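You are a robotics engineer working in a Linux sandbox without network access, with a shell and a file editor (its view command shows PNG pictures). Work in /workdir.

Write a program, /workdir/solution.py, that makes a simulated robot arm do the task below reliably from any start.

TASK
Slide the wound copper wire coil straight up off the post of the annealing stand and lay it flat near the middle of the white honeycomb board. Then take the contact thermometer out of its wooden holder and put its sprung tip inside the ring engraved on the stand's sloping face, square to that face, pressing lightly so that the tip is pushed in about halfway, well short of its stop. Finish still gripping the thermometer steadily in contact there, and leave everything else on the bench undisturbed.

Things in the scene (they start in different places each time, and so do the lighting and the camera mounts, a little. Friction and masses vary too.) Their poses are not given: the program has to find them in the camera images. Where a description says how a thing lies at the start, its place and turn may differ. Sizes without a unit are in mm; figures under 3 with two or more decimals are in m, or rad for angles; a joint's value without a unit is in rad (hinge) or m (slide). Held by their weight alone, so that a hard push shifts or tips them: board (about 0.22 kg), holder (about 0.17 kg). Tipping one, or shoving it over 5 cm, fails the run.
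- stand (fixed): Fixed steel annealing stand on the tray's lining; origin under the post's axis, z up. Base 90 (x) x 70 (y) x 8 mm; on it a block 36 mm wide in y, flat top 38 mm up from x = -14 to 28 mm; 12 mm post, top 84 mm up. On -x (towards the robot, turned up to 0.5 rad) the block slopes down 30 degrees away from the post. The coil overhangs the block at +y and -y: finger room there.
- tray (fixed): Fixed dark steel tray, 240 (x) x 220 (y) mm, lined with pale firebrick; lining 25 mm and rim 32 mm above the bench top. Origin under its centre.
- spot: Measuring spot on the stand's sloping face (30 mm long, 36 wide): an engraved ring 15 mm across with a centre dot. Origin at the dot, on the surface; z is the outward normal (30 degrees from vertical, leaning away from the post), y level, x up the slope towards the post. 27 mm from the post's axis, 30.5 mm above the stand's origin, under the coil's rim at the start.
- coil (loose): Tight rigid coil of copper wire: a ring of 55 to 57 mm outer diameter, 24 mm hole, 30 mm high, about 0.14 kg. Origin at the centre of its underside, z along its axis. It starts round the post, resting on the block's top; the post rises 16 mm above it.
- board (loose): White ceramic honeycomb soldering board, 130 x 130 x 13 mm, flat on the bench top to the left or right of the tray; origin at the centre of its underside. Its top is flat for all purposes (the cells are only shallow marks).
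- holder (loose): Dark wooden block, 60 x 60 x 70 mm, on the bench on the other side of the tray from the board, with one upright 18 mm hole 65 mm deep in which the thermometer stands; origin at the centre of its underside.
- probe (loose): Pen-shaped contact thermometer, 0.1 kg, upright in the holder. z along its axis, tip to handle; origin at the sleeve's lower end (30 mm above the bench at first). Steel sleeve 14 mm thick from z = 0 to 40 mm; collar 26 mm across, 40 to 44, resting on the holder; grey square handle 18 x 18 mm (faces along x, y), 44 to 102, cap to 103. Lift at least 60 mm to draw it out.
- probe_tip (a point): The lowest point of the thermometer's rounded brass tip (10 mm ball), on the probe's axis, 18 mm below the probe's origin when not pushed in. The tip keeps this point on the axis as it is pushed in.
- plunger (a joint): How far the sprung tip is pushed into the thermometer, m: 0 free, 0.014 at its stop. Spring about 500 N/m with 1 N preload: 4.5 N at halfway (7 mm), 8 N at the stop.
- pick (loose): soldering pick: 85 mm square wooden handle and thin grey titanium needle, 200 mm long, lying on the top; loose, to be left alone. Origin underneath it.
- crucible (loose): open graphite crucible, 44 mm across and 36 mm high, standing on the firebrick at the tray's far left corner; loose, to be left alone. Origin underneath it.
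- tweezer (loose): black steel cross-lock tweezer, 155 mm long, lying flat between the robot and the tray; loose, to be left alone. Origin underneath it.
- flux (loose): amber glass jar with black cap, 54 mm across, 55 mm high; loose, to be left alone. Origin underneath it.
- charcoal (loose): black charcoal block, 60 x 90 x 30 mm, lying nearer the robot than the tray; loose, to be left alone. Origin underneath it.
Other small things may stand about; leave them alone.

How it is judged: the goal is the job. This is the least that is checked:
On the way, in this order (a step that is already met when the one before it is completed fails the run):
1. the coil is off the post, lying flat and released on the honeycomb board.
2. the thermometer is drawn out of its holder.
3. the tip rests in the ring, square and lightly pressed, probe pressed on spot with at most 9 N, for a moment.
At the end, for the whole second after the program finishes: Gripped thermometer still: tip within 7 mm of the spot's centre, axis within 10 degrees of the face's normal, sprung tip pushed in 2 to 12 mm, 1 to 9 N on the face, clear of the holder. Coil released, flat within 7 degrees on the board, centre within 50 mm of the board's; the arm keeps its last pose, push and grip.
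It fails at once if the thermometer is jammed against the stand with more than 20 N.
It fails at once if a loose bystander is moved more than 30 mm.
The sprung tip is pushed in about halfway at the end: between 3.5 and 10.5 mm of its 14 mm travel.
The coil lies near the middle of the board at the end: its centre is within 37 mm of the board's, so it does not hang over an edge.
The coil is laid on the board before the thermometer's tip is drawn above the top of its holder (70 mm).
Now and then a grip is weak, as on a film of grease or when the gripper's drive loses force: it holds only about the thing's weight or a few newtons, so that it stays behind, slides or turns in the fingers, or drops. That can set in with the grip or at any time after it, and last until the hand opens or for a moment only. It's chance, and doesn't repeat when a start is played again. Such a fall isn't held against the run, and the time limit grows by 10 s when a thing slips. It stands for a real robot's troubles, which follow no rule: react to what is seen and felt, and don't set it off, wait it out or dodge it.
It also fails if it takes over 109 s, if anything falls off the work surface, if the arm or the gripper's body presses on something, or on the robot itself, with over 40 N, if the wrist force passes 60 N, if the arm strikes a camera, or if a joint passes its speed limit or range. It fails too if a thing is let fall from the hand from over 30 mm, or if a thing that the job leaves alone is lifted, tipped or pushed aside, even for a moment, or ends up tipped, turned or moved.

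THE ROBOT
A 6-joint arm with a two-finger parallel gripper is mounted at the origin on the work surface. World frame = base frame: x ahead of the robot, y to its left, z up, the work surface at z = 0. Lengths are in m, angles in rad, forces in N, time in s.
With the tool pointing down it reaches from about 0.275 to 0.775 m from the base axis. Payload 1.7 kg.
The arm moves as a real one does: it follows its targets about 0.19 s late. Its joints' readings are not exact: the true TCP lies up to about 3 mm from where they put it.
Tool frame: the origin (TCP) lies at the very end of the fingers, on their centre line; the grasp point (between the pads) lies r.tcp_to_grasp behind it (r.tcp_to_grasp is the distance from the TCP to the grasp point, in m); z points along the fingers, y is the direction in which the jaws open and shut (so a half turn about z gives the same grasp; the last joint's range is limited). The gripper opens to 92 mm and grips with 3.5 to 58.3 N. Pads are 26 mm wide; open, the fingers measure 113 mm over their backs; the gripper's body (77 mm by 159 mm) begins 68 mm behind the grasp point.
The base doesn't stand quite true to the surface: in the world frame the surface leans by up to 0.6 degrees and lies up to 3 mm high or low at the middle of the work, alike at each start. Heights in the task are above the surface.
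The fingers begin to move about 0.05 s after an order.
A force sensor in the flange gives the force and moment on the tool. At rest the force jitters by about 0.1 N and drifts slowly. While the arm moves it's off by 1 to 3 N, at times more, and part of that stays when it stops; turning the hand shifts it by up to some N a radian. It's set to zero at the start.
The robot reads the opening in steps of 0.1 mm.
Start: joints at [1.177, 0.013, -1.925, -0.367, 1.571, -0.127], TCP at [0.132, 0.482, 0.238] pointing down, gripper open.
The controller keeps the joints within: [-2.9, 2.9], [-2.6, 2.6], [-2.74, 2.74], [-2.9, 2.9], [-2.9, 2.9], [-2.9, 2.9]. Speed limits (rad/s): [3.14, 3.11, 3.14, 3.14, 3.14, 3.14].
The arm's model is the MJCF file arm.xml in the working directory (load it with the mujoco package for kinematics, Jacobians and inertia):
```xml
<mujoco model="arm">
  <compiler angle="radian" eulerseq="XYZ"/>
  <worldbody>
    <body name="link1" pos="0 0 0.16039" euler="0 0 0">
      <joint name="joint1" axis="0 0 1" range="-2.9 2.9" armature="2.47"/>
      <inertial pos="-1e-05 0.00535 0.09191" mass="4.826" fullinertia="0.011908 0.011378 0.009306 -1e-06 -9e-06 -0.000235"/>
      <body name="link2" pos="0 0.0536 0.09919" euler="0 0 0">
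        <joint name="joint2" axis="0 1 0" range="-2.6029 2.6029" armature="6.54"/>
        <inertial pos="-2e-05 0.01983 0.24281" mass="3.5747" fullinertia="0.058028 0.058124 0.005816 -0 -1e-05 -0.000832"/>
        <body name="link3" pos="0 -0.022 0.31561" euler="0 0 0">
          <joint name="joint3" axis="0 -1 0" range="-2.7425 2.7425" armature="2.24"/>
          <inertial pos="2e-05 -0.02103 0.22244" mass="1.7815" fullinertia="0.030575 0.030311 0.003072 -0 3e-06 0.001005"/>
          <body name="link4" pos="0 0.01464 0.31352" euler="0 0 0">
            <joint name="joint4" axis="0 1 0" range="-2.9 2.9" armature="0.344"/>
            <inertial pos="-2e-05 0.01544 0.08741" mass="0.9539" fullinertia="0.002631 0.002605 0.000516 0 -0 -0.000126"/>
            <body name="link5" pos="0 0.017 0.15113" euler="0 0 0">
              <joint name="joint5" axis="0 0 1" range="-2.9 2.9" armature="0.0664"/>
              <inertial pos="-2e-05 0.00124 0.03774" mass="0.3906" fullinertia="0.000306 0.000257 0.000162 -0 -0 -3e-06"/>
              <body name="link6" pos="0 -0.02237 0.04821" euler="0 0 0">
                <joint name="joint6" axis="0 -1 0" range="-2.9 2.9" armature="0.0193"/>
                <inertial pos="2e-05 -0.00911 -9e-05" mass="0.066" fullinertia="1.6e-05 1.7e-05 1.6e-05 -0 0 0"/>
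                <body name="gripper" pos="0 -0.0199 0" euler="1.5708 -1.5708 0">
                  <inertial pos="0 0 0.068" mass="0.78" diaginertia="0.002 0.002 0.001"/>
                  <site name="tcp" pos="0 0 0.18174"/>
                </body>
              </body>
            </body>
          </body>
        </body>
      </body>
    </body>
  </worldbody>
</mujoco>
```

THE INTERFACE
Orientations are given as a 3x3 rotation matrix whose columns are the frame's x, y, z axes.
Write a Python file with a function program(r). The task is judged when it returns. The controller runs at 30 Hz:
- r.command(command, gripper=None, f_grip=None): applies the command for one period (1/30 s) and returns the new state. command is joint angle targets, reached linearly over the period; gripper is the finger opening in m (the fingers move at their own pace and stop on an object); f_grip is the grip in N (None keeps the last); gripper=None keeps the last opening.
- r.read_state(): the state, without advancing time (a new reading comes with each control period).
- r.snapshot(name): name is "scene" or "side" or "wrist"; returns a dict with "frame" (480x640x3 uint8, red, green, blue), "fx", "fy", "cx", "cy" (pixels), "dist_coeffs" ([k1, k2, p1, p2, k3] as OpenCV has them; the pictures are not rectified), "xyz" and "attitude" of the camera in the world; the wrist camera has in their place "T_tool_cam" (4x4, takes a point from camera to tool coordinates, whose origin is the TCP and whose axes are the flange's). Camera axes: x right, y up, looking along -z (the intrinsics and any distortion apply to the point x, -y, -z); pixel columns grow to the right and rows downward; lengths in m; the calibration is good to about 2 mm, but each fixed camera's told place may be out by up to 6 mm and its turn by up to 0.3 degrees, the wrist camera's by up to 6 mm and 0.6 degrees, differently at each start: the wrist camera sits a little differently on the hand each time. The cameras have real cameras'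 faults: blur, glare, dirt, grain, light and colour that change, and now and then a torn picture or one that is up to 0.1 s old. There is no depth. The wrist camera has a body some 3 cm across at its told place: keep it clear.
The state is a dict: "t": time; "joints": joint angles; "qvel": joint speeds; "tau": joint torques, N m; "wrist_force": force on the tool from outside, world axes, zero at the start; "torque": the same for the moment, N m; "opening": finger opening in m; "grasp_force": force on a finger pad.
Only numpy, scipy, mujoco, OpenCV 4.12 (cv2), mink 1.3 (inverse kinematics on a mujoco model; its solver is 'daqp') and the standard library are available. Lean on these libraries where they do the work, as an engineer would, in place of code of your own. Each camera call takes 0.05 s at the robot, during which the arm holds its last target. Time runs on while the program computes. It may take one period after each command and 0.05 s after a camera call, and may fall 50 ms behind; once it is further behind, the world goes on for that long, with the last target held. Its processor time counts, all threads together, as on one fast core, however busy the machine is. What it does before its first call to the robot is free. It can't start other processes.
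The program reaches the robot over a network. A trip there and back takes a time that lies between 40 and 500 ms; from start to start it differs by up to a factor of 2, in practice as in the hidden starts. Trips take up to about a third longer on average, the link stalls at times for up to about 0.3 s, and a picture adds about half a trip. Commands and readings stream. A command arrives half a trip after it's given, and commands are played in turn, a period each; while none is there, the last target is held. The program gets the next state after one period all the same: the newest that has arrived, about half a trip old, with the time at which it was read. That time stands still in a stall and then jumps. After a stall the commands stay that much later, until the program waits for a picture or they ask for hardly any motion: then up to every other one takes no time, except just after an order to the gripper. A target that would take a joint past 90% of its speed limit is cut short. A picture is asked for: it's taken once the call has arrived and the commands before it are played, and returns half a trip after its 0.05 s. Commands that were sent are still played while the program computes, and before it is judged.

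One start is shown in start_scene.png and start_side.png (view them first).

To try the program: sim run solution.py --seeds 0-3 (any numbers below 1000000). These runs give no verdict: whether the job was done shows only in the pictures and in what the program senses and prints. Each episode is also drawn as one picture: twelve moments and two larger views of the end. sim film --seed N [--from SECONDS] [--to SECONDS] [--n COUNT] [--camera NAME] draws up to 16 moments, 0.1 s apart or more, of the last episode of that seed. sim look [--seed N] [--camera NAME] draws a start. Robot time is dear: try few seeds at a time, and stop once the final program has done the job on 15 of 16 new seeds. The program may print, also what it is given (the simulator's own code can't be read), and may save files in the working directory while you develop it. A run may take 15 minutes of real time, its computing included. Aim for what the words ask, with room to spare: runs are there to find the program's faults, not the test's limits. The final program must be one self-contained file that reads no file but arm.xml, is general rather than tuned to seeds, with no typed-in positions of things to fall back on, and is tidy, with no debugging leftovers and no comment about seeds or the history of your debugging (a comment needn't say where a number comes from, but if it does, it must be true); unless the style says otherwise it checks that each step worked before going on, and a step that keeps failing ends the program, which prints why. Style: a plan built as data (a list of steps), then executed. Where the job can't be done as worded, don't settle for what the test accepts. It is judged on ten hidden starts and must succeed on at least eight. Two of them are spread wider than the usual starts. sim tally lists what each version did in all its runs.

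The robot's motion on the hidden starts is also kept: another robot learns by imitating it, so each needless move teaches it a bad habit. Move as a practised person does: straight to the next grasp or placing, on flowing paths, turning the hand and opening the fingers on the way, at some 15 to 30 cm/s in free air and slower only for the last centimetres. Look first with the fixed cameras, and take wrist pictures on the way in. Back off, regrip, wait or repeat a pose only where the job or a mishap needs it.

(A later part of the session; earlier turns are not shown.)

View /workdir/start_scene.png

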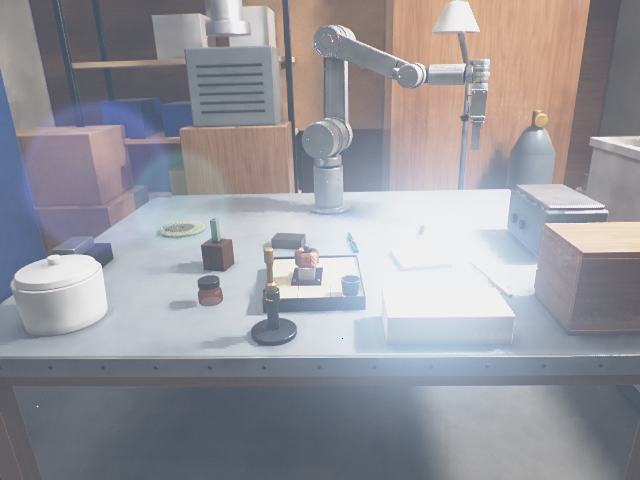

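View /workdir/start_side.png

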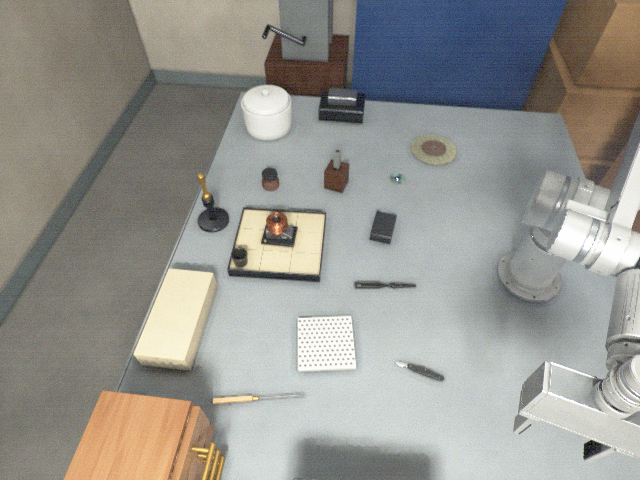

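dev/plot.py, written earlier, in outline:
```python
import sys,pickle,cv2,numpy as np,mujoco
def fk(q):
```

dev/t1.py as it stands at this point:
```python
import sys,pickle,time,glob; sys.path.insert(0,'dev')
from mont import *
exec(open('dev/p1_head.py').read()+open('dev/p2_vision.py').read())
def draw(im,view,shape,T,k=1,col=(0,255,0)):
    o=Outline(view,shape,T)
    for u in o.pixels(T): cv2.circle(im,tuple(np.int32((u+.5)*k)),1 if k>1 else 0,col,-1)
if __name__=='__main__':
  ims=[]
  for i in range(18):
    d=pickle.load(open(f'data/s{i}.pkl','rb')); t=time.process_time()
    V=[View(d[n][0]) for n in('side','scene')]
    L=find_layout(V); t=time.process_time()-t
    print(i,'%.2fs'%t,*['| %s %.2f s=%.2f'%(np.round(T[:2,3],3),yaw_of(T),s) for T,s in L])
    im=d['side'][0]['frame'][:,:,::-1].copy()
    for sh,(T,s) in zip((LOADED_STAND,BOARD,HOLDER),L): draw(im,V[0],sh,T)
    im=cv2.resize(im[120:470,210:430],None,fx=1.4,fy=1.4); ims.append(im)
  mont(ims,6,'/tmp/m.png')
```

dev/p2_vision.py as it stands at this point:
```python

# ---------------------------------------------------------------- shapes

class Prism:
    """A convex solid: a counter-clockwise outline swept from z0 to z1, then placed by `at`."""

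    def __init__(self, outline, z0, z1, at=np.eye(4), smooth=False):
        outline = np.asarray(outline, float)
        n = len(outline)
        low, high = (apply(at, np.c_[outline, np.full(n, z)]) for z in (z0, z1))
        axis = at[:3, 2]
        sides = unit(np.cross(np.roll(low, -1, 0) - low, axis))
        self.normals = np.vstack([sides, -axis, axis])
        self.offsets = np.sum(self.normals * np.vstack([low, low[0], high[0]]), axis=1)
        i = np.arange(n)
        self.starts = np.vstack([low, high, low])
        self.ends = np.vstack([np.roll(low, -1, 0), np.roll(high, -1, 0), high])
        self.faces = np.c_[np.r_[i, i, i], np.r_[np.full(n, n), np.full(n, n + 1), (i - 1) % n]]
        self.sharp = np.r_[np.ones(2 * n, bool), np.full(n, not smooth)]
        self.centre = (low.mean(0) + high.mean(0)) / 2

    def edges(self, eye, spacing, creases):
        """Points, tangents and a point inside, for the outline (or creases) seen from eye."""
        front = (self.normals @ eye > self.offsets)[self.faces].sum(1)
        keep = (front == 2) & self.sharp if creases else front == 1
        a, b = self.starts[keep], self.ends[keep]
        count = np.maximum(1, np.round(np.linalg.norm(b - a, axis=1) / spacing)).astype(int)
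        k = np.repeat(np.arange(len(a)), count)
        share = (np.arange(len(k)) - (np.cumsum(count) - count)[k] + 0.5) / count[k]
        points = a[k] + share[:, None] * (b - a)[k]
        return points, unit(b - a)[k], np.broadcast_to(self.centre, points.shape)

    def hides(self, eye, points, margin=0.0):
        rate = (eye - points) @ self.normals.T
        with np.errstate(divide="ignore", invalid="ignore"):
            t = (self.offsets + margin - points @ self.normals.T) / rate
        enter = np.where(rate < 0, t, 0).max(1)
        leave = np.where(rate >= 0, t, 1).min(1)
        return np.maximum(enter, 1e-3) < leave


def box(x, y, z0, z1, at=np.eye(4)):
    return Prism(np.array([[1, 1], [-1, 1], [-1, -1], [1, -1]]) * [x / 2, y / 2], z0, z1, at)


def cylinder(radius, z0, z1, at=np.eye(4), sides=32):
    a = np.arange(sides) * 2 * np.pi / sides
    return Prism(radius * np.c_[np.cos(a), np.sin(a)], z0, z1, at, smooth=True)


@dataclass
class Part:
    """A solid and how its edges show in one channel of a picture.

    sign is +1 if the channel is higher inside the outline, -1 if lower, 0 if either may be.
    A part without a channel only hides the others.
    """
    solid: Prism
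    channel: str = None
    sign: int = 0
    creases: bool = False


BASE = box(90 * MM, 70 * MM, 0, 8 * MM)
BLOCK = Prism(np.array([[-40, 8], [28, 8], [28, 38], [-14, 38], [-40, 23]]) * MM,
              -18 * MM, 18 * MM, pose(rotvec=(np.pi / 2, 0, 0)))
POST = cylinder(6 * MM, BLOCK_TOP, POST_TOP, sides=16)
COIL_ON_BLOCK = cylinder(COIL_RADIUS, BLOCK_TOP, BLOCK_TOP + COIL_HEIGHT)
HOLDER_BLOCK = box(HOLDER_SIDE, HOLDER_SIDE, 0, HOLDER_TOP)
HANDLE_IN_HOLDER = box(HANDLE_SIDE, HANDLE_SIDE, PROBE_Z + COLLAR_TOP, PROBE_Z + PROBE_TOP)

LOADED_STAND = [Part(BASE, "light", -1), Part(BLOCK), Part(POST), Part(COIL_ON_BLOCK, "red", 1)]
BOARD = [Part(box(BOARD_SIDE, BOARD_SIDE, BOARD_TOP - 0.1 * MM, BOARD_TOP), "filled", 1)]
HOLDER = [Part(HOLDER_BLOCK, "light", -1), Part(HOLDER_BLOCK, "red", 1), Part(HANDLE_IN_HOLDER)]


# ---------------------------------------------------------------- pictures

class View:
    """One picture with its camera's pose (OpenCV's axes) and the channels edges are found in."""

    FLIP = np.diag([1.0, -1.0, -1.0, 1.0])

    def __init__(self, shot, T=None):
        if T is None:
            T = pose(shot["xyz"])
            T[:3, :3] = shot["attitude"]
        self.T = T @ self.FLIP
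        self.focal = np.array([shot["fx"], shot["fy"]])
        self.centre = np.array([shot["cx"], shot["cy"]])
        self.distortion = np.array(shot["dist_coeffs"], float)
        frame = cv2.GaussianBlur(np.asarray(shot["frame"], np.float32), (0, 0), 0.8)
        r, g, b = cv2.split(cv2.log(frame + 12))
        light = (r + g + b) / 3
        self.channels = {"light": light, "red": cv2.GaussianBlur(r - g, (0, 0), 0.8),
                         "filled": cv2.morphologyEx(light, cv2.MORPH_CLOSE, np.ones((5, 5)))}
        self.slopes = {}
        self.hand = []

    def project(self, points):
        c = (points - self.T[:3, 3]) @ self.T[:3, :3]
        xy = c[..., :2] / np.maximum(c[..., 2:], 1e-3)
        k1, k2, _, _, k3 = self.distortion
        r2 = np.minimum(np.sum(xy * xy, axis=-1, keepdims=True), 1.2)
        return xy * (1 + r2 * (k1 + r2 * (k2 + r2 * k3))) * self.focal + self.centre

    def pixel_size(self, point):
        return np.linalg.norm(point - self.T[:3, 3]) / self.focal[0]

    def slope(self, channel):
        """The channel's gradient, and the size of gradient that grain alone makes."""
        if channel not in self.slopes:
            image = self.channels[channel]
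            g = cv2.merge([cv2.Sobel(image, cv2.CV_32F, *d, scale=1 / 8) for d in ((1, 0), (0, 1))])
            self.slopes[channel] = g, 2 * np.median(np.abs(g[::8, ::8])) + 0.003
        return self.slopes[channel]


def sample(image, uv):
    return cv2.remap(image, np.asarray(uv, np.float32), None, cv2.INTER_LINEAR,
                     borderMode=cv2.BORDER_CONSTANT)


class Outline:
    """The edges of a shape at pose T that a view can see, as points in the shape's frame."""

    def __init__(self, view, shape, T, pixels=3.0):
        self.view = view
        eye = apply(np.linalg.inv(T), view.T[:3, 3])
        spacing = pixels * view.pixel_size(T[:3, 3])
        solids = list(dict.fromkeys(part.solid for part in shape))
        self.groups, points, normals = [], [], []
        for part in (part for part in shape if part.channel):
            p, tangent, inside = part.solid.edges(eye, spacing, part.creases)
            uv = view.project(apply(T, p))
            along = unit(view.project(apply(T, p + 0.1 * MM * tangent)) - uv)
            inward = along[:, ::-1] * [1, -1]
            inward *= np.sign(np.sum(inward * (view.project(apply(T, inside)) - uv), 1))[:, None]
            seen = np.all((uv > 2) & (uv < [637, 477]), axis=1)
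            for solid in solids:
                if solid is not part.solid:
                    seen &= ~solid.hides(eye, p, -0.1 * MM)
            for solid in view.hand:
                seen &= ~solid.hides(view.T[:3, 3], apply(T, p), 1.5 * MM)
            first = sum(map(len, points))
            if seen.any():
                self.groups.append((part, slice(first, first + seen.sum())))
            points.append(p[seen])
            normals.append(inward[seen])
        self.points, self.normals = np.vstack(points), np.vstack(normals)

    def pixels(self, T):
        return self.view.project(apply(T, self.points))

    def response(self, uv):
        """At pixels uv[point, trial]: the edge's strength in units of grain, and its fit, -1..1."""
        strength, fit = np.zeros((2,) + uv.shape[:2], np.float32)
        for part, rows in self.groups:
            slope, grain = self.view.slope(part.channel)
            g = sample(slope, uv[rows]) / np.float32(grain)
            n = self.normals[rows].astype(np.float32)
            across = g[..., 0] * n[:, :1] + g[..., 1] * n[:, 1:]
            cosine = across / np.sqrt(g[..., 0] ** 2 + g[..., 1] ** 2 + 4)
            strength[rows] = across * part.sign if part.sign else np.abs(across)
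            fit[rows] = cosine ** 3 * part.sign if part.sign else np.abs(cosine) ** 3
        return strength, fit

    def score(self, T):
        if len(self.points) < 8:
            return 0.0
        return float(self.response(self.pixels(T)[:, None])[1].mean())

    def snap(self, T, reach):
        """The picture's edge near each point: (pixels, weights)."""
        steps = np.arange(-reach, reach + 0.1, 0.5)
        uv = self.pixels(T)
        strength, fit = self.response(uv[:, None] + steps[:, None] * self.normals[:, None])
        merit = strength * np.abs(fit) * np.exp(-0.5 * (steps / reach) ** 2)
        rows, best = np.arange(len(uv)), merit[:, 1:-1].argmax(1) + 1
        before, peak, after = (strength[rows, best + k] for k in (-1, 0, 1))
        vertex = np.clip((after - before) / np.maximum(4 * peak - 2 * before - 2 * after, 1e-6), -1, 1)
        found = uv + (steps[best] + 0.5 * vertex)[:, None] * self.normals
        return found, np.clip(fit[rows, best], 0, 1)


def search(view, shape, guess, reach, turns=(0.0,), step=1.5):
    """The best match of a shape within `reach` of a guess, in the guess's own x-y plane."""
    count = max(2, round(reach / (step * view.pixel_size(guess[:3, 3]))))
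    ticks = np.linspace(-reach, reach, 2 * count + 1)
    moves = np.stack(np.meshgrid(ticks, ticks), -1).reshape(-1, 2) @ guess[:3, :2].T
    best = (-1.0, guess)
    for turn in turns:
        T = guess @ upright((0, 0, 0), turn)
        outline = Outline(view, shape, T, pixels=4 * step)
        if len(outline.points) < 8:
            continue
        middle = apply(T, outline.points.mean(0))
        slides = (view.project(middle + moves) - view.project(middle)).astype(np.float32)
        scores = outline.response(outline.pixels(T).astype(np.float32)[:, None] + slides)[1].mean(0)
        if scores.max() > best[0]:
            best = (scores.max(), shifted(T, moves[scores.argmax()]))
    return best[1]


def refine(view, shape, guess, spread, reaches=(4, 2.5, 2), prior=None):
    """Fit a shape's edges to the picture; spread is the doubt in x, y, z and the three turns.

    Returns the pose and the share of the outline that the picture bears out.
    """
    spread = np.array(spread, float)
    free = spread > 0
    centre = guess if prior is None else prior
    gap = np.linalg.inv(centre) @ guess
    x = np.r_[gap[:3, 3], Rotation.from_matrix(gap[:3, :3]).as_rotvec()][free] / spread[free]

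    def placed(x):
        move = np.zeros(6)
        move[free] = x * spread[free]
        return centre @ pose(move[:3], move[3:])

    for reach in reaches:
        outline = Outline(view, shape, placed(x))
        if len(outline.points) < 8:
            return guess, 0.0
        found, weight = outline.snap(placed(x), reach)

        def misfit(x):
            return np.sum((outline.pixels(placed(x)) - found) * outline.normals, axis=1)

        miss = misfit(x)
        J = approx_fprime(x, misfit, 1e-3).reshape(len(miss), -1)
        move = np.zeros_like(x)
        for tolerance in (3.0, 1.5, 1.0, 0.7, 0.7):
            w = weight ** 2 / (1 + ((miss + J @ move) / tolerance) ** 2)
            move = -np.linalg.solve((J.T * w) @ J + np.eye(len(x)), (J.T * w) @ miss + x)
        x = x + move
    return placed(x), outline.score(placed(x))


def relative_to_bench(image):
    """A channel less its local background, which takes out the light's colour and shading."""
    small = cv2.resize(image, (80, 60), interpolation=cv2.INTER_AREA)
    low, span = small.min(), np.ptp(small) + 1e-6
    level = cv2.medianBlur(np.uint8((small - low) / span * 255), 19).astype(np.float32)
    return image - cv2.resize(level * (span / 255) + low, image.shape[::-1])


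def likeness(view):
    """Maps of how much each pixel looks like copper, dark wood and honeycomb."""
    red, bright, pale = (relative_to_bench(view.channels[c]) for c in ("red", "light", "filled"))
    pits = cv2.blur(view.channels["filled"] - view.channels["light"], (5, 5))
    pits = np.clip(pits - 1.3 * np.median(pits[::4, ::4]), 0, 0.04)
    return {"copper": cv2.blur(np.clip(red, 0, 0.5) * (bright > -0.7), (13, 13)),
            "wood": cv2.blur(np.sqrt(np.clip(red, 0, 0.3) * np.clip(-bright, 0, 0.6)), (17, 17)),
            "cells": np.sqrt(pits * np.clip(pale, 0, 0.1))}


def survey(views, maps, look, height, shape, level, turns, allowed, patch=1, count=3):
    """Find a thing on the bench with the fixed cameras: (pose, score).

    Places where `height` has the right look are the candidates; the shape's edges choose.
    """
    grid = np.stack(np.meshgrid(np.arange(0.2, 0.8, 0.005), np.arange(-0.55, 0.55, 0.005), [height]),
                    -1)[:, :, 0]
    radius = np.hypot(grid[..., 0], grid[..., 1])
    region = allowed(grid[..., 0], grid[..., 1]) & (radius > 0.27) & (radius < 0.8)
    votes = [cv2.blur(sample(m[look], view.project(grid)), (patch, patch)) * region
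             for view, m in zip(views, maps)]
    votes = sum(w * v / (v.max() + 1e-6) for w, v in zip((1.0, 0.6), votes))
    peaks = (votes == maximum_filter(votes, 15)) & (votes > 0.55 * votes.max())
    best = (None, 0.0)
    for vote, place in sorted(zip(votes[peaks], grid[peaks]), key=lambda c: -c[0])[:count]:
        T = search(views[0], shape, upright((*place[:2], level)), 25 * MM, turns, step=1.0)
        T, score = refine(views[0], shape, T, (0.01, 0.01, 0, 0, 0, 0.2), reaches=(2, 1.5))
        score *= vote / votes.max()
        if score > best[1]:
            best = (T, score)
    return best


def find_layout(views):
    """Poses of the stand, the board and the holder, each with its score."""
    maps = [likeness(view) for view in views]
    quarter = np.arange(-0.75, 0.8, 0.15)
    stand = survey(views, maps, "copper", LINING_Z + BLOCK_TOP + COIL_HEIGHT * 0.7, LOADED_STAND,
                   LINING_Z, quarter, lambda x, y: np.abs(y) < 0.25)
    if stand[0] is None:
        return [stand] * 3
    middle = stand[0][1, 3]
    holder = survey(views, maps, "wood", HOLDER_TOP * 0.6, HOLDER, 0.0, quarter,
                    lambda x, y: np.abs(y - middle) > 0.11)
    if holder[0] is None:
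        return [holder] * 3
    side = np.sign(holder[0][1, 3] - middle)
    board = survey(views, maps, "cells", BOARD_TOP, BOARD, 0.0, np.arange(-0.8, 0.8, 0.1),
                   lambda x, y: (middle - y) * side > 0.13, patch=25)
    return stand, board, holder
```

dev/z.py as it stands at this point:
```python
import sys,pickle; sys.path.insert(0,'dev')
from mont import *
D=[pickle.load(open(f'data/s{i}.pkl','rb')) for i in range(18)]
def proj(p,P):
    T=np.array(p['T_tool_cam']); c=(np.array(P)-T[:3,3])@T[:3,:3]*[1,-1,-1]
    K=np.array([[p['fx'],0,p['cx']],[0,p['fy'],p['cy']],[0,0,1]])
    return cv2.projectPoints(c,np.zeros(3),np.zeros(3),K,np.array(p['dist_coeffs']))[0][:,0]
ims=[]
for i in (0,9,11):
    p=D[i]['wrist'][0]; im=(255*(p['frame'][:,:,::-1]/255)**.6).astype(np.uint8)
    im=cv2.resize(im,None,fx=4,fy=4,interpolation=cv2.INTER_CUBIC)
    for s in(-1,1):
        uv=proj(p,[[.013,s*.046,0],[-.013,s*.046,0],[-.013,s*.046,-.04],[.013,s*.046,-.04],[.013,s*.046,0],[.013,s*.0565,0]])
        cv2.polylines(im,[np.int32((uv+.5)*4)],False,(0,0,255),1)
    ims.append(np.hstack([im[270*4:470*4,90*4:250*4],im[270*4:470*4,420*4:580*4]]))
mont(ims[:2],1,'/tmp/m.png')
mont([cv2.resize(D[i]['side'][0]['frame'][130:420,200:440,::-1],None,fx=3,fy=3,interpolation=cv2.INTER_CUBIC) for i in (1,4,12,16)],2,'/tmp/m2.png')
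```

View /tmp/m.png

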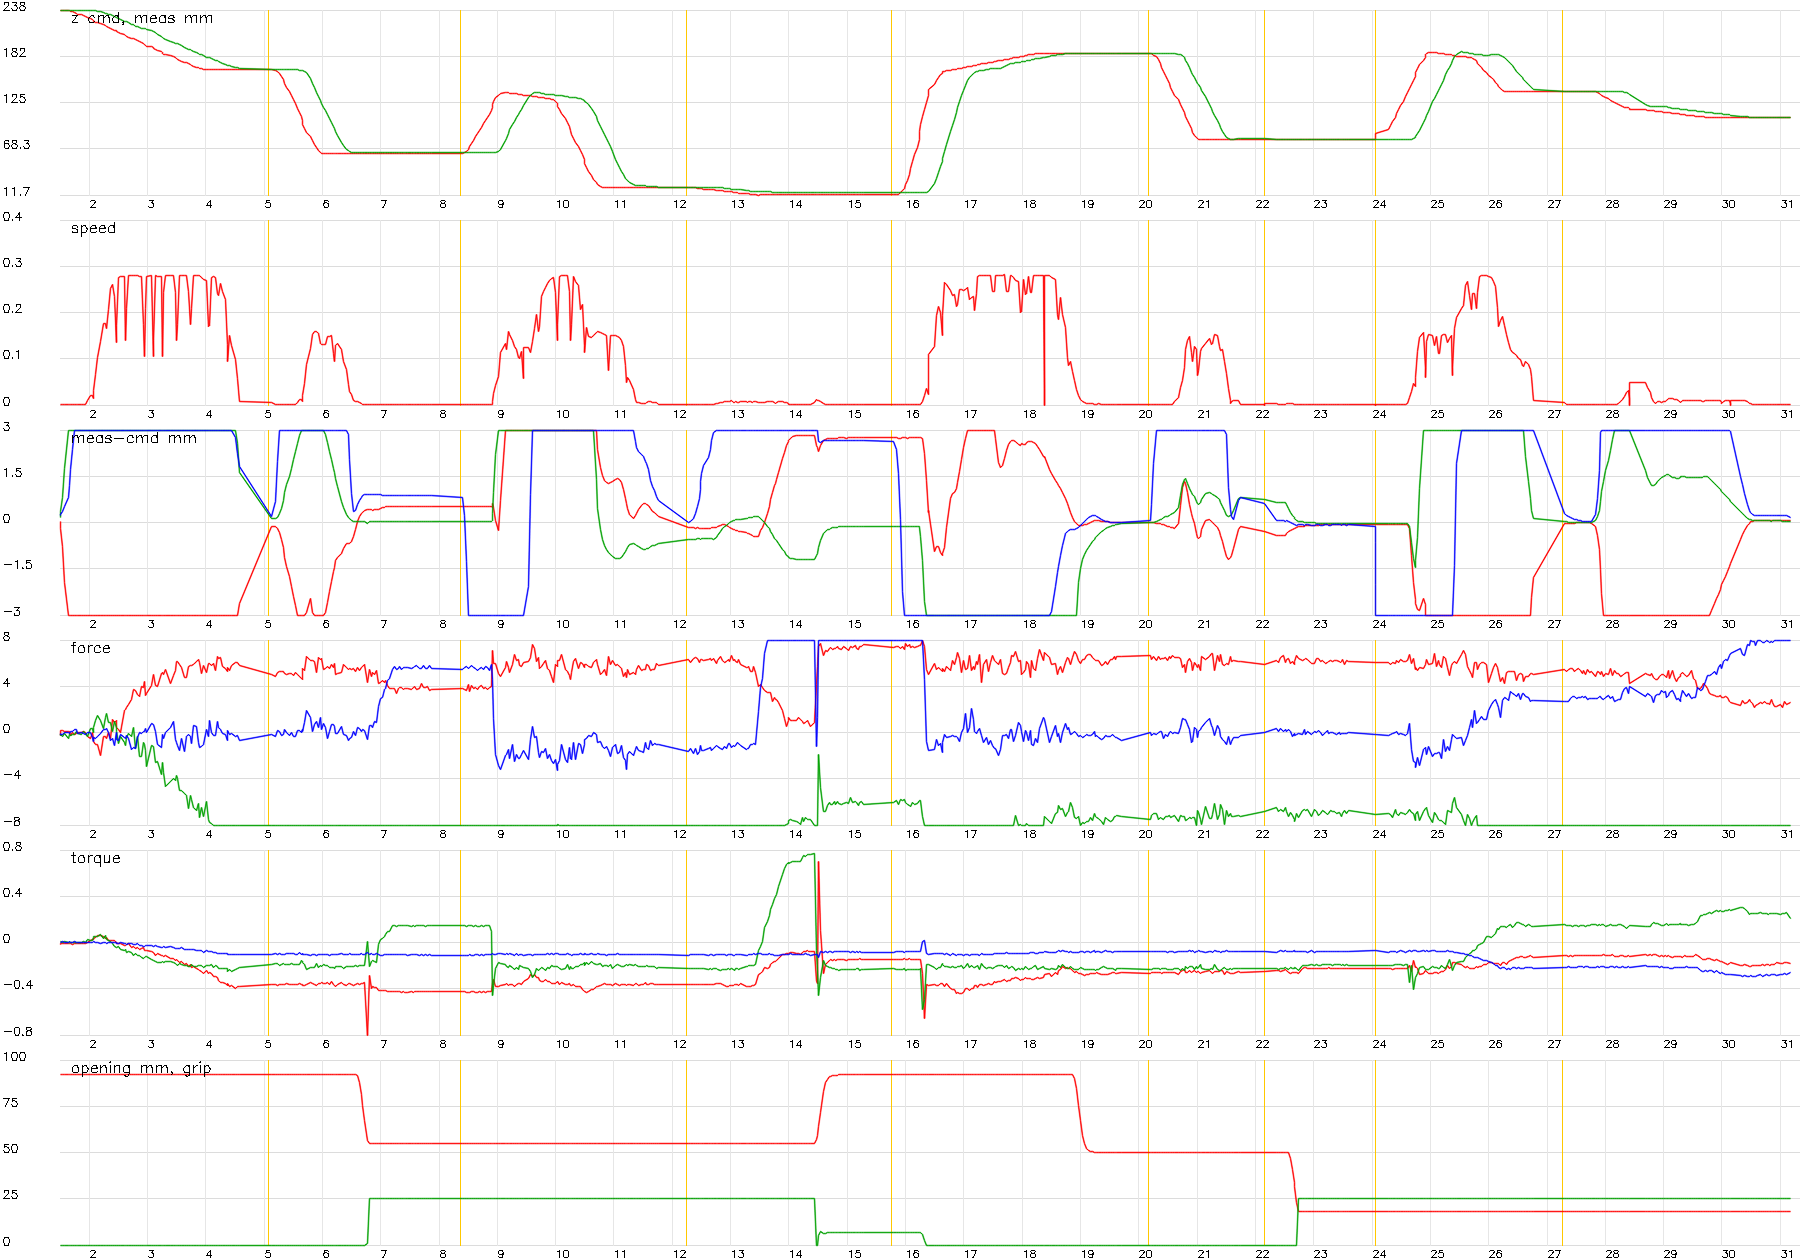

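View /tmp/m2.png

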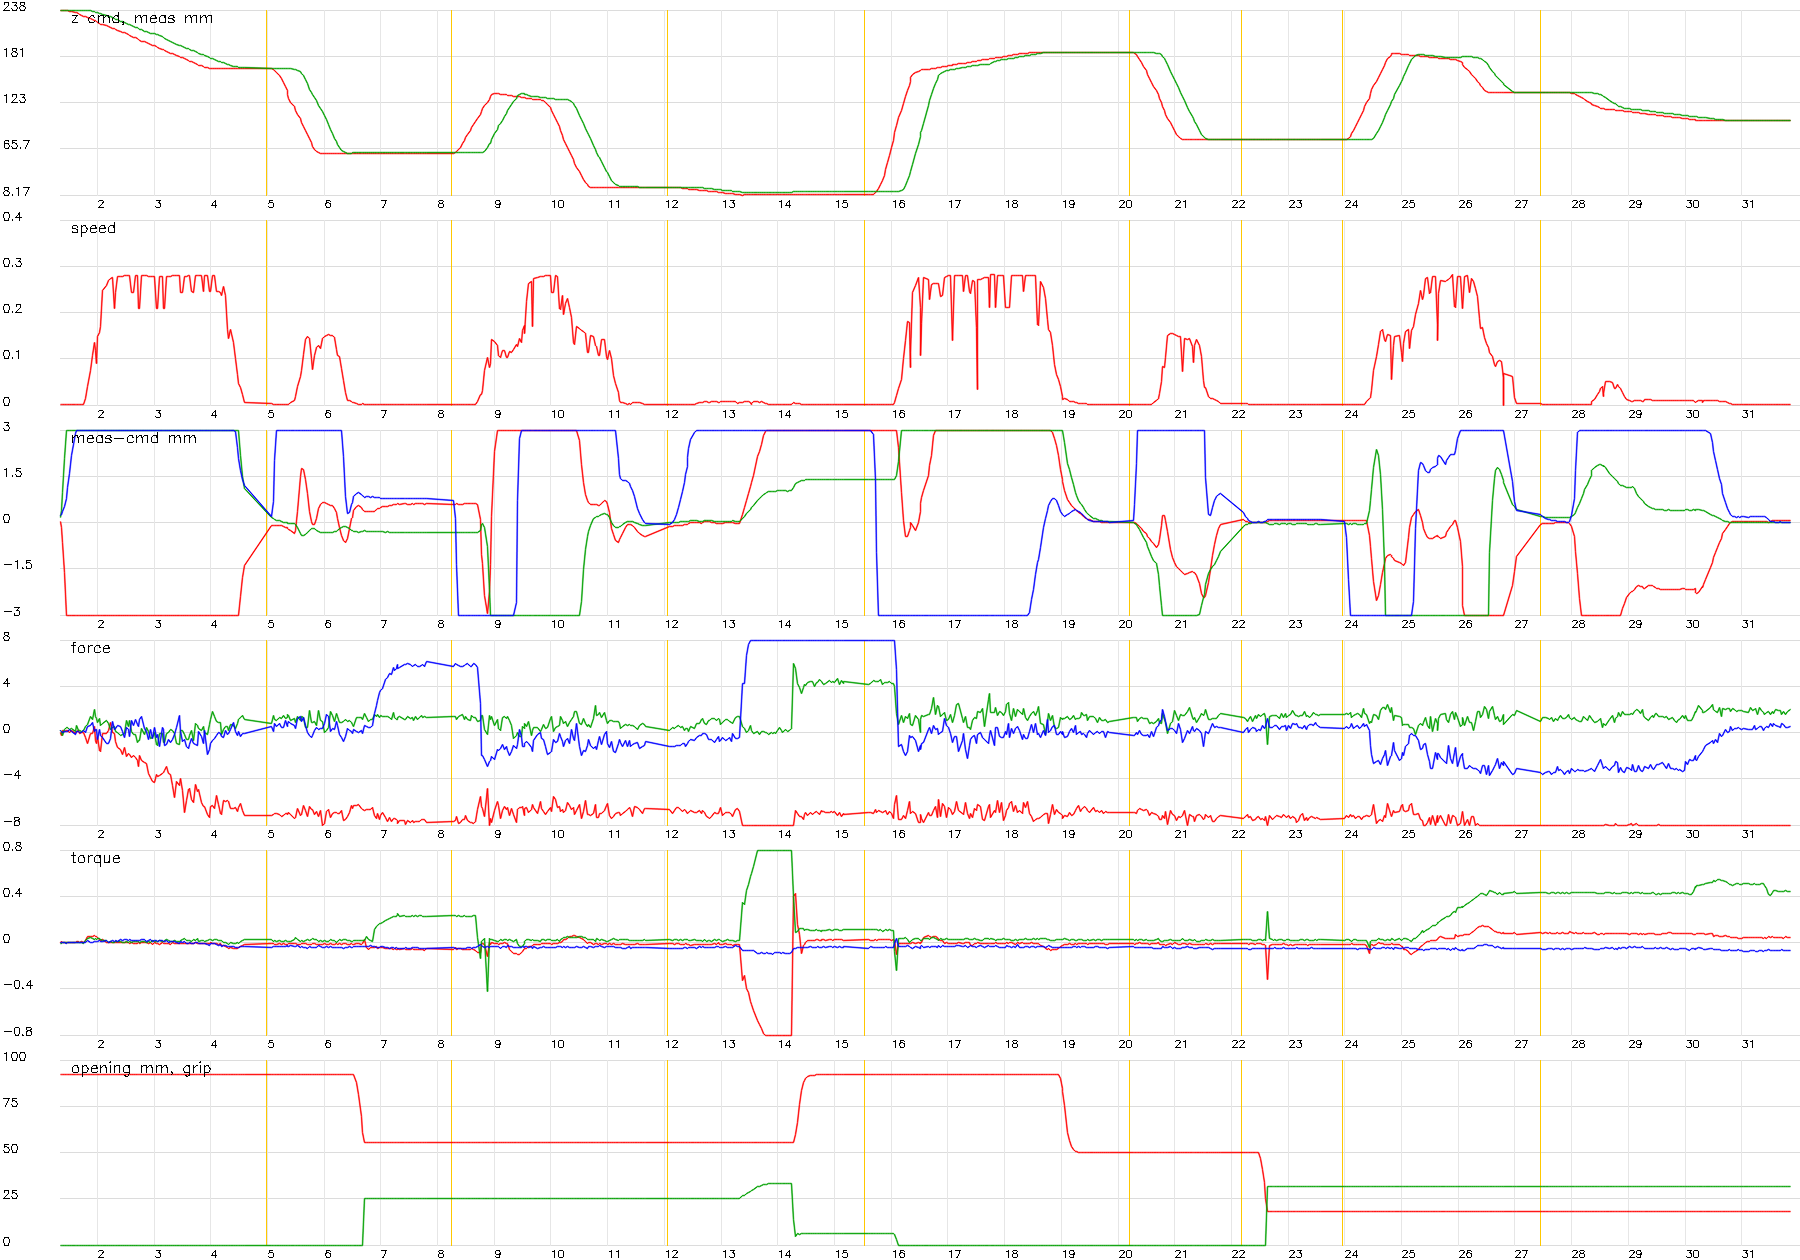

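```bash
cd /workdir; python - <<'E'
s=open('dev/p2_vision.py').read()
s=s.replace('''        self.channels = {"light": light,''','''        grey = cv2.cvtColor(frame, cv2.COLOR_RGB2GRAY)
        self.channels = {"grey": grey / (grey.mean() + 1), "light": light,''')
open('dev/p2_vision.py','w').write(s)
E
cat > dev/cal.py <<'E'
import sys; sys.path.insert(0,'dev')
from t1 import *
from plot import fk
from scipy.optimize import least_squares
def pads(op,g):
    w,th,L,gap=g[:4]
    return [Part(box(w,th,-L,-.0005,pose((0,s*((op+th)/2+gap),0))),"grey",-1) for s in(-1,1)]
sets=[]
for n in('x0','x1'):
    log,sh=pickle.load(open(f'data/{n}.pkl','rb')); sets.append([(sh[k][1],sh[k][2]['opening']) for k in(2,7)])
for i in range(2,18):
    d=pickle.load(open(f'data/s{i}.pkl','rb')); sets.append([(d['wrist'][0],d['state']['opening'])])
Tc=np.array(sets[0][0][0]['T_tool_cam'])
V=[[(View(p,Tc),op) for p,op in S] for S in sets]
g=np.array([.025,.0025,.049,0]); X=[]
for S in V:
    v,op=S[0]; best=None
    for dz in(-.004,0,.004):
        T=search(v,pads(op,g),pose((0,0,dz)),10*MM,step=2)
        T,s=refine(v,pads(op,g),T,(.004,.004,.004,.005,.005,.005),reaches=(6,3,2),prior=np.eye(4))
        if best is None or s>best[0]: best=s,T
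    T=best[1]; X.append(np.r_[T[:3,3],Rotation.from_matrix(T[:3,:3]).as_rotvec()])
X=np.array(X)
def warp(P,op,g0,g):
    P=P.copy(); P[:,0]*=g[0]/g0[0]; P[:,2]=-.0005+(P[:,2]+.0005)*(g[2]-.0005)/(g0[2]-.0005)
    s=np.sign(P[:,1]); a=(np.abs(P[:,1])-op/2-g0[3])/g0[1]; P[:,1]=s*(op/2+g[3]+a*g[1]); return P
for it in range(4):
    obs=[]
    for k,S in enumerate(V):
        for v,op in S:
            T=pose(X[k,:3],X[k,3:]); o=Outline(v,pads(op,g),T); f,w=o.snap(T,4 if it<2 else 2.5); obs.append((k,v,op,o,f,w))
    g0=g.copy()
    def res(x):
        g=x[:4]*1e-3; Y=x[4:].reshape(-1,6)*1e-3; R=[]
        for k,v,op,o,f,w in obs: R.append(w*np.sum((v.project(apply(pose(Y[k,:3],Y[k,3:]),warp(o.points,op,g0,g)))-f)*o.normals,1))
        return np.concatenate(R+[(Y[:,3:]/.005).ravel(),(Y[:,:3]/.02).ravel()])
    r=least_squares(res,np.r_[g,X.ravel()]*1e3,loss='soft_l1',f_scale=.7,max_nfev=12); g=r.x[:4]*1e-3; X=r.x[4:].reshape(-1,6)*1e-3
    print(g*1e3,np.sqrt(np.mean(r.fun**2)))
print((X*1e3).round(1)); print(X.mean(0)*1e3,X.std(0)*1e3)
ims=[]
for k,v,op,o,f,w in obs[:6]:
    p=[p for p,q in sets[k] if q==op][0]
    im=cv2.resize((255*(p['frame'][:,:,::-1]/255)**.6).astype(np.uint8),None,fx=3,fy=3); draw(im,v,pads(op,g),pose(X[k,:3],X[k,3:]),3); ims.append(im[810:1350,500:1650])
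mont(ims,2,'/tmp/m.png')
E
python dev/cal.py
```

View /tmp/m.png

```text
[2.39770481e+01 2.42367310e+00 4.88151290e+01 4.37515686e-02] 0.7207974899483218
[2.38918639e+01 2.43475832e+00 4.87936809e+01 3.14762733e-02] 0.7392049891047409
[2.38302603e+01 2.43274754e+00 4.88101810e+01 2.95597981e-02] 0.6885010292676623
[2.37833671e+01 2.43904905e+00 4.87997189e+01 2.62441136e-02] 0.6629878760249984
[[-2.3  2.4 -4.6  8.9 -3.2  3.8]
 [-1.3 -3.5 -3.8  4.2 -2.6  4.9]
 [-3.3  1.6 -2.1 -0.3  0.3 14. ]
 [ 1.4  0.8 -5.3  6.6 -3.3  5. ]
 [ 2.2  0.7  1.6  5.4 -2.3  1.4]
 [ 4.8  2.1 -0.3  2.6 -1.3 13.4]
 [ 1.1  2.3 -7.2  5.8 -2.9  9.5]
 [ 0.8 -1.  -4.4  0.2 -4.2 -0.1]
 [-0.3 -1.4 -4.2  0.7 -1.1 17.2]
 [ 1.3  3.1 -4.4  5.4 -1.2  8.9]
 [-2.3 -3.2 -0.1  9.   0.6  7.6]
 [-3.7  2.6 -1.  -4.  -2.8  6.1]
 [ 2.7  0.1 -6.4 10.  -0.3 14.9]
 [ 1.1  3.8 -5.6  2.3 -0.8 12. ]
 [-1.3  2.  -3.8 11.5 -1.3 11.5]
 [ 1.7 -4.8 -6.5  8.3 -0.4 13.2]
 [-2.  -0.2 -6.1  4.7 -5.2 12.5]
 [ 4.7 -0.3 -6.7 -1.3  1.3 16.4]]
[ 0.29178425  0.39866825 -3.93776752  4.44641333 -1.70005054  9.56957481] [2.444397   2.35244927 2.49377793 4.16079658 1.67160869 5.01793092]
```

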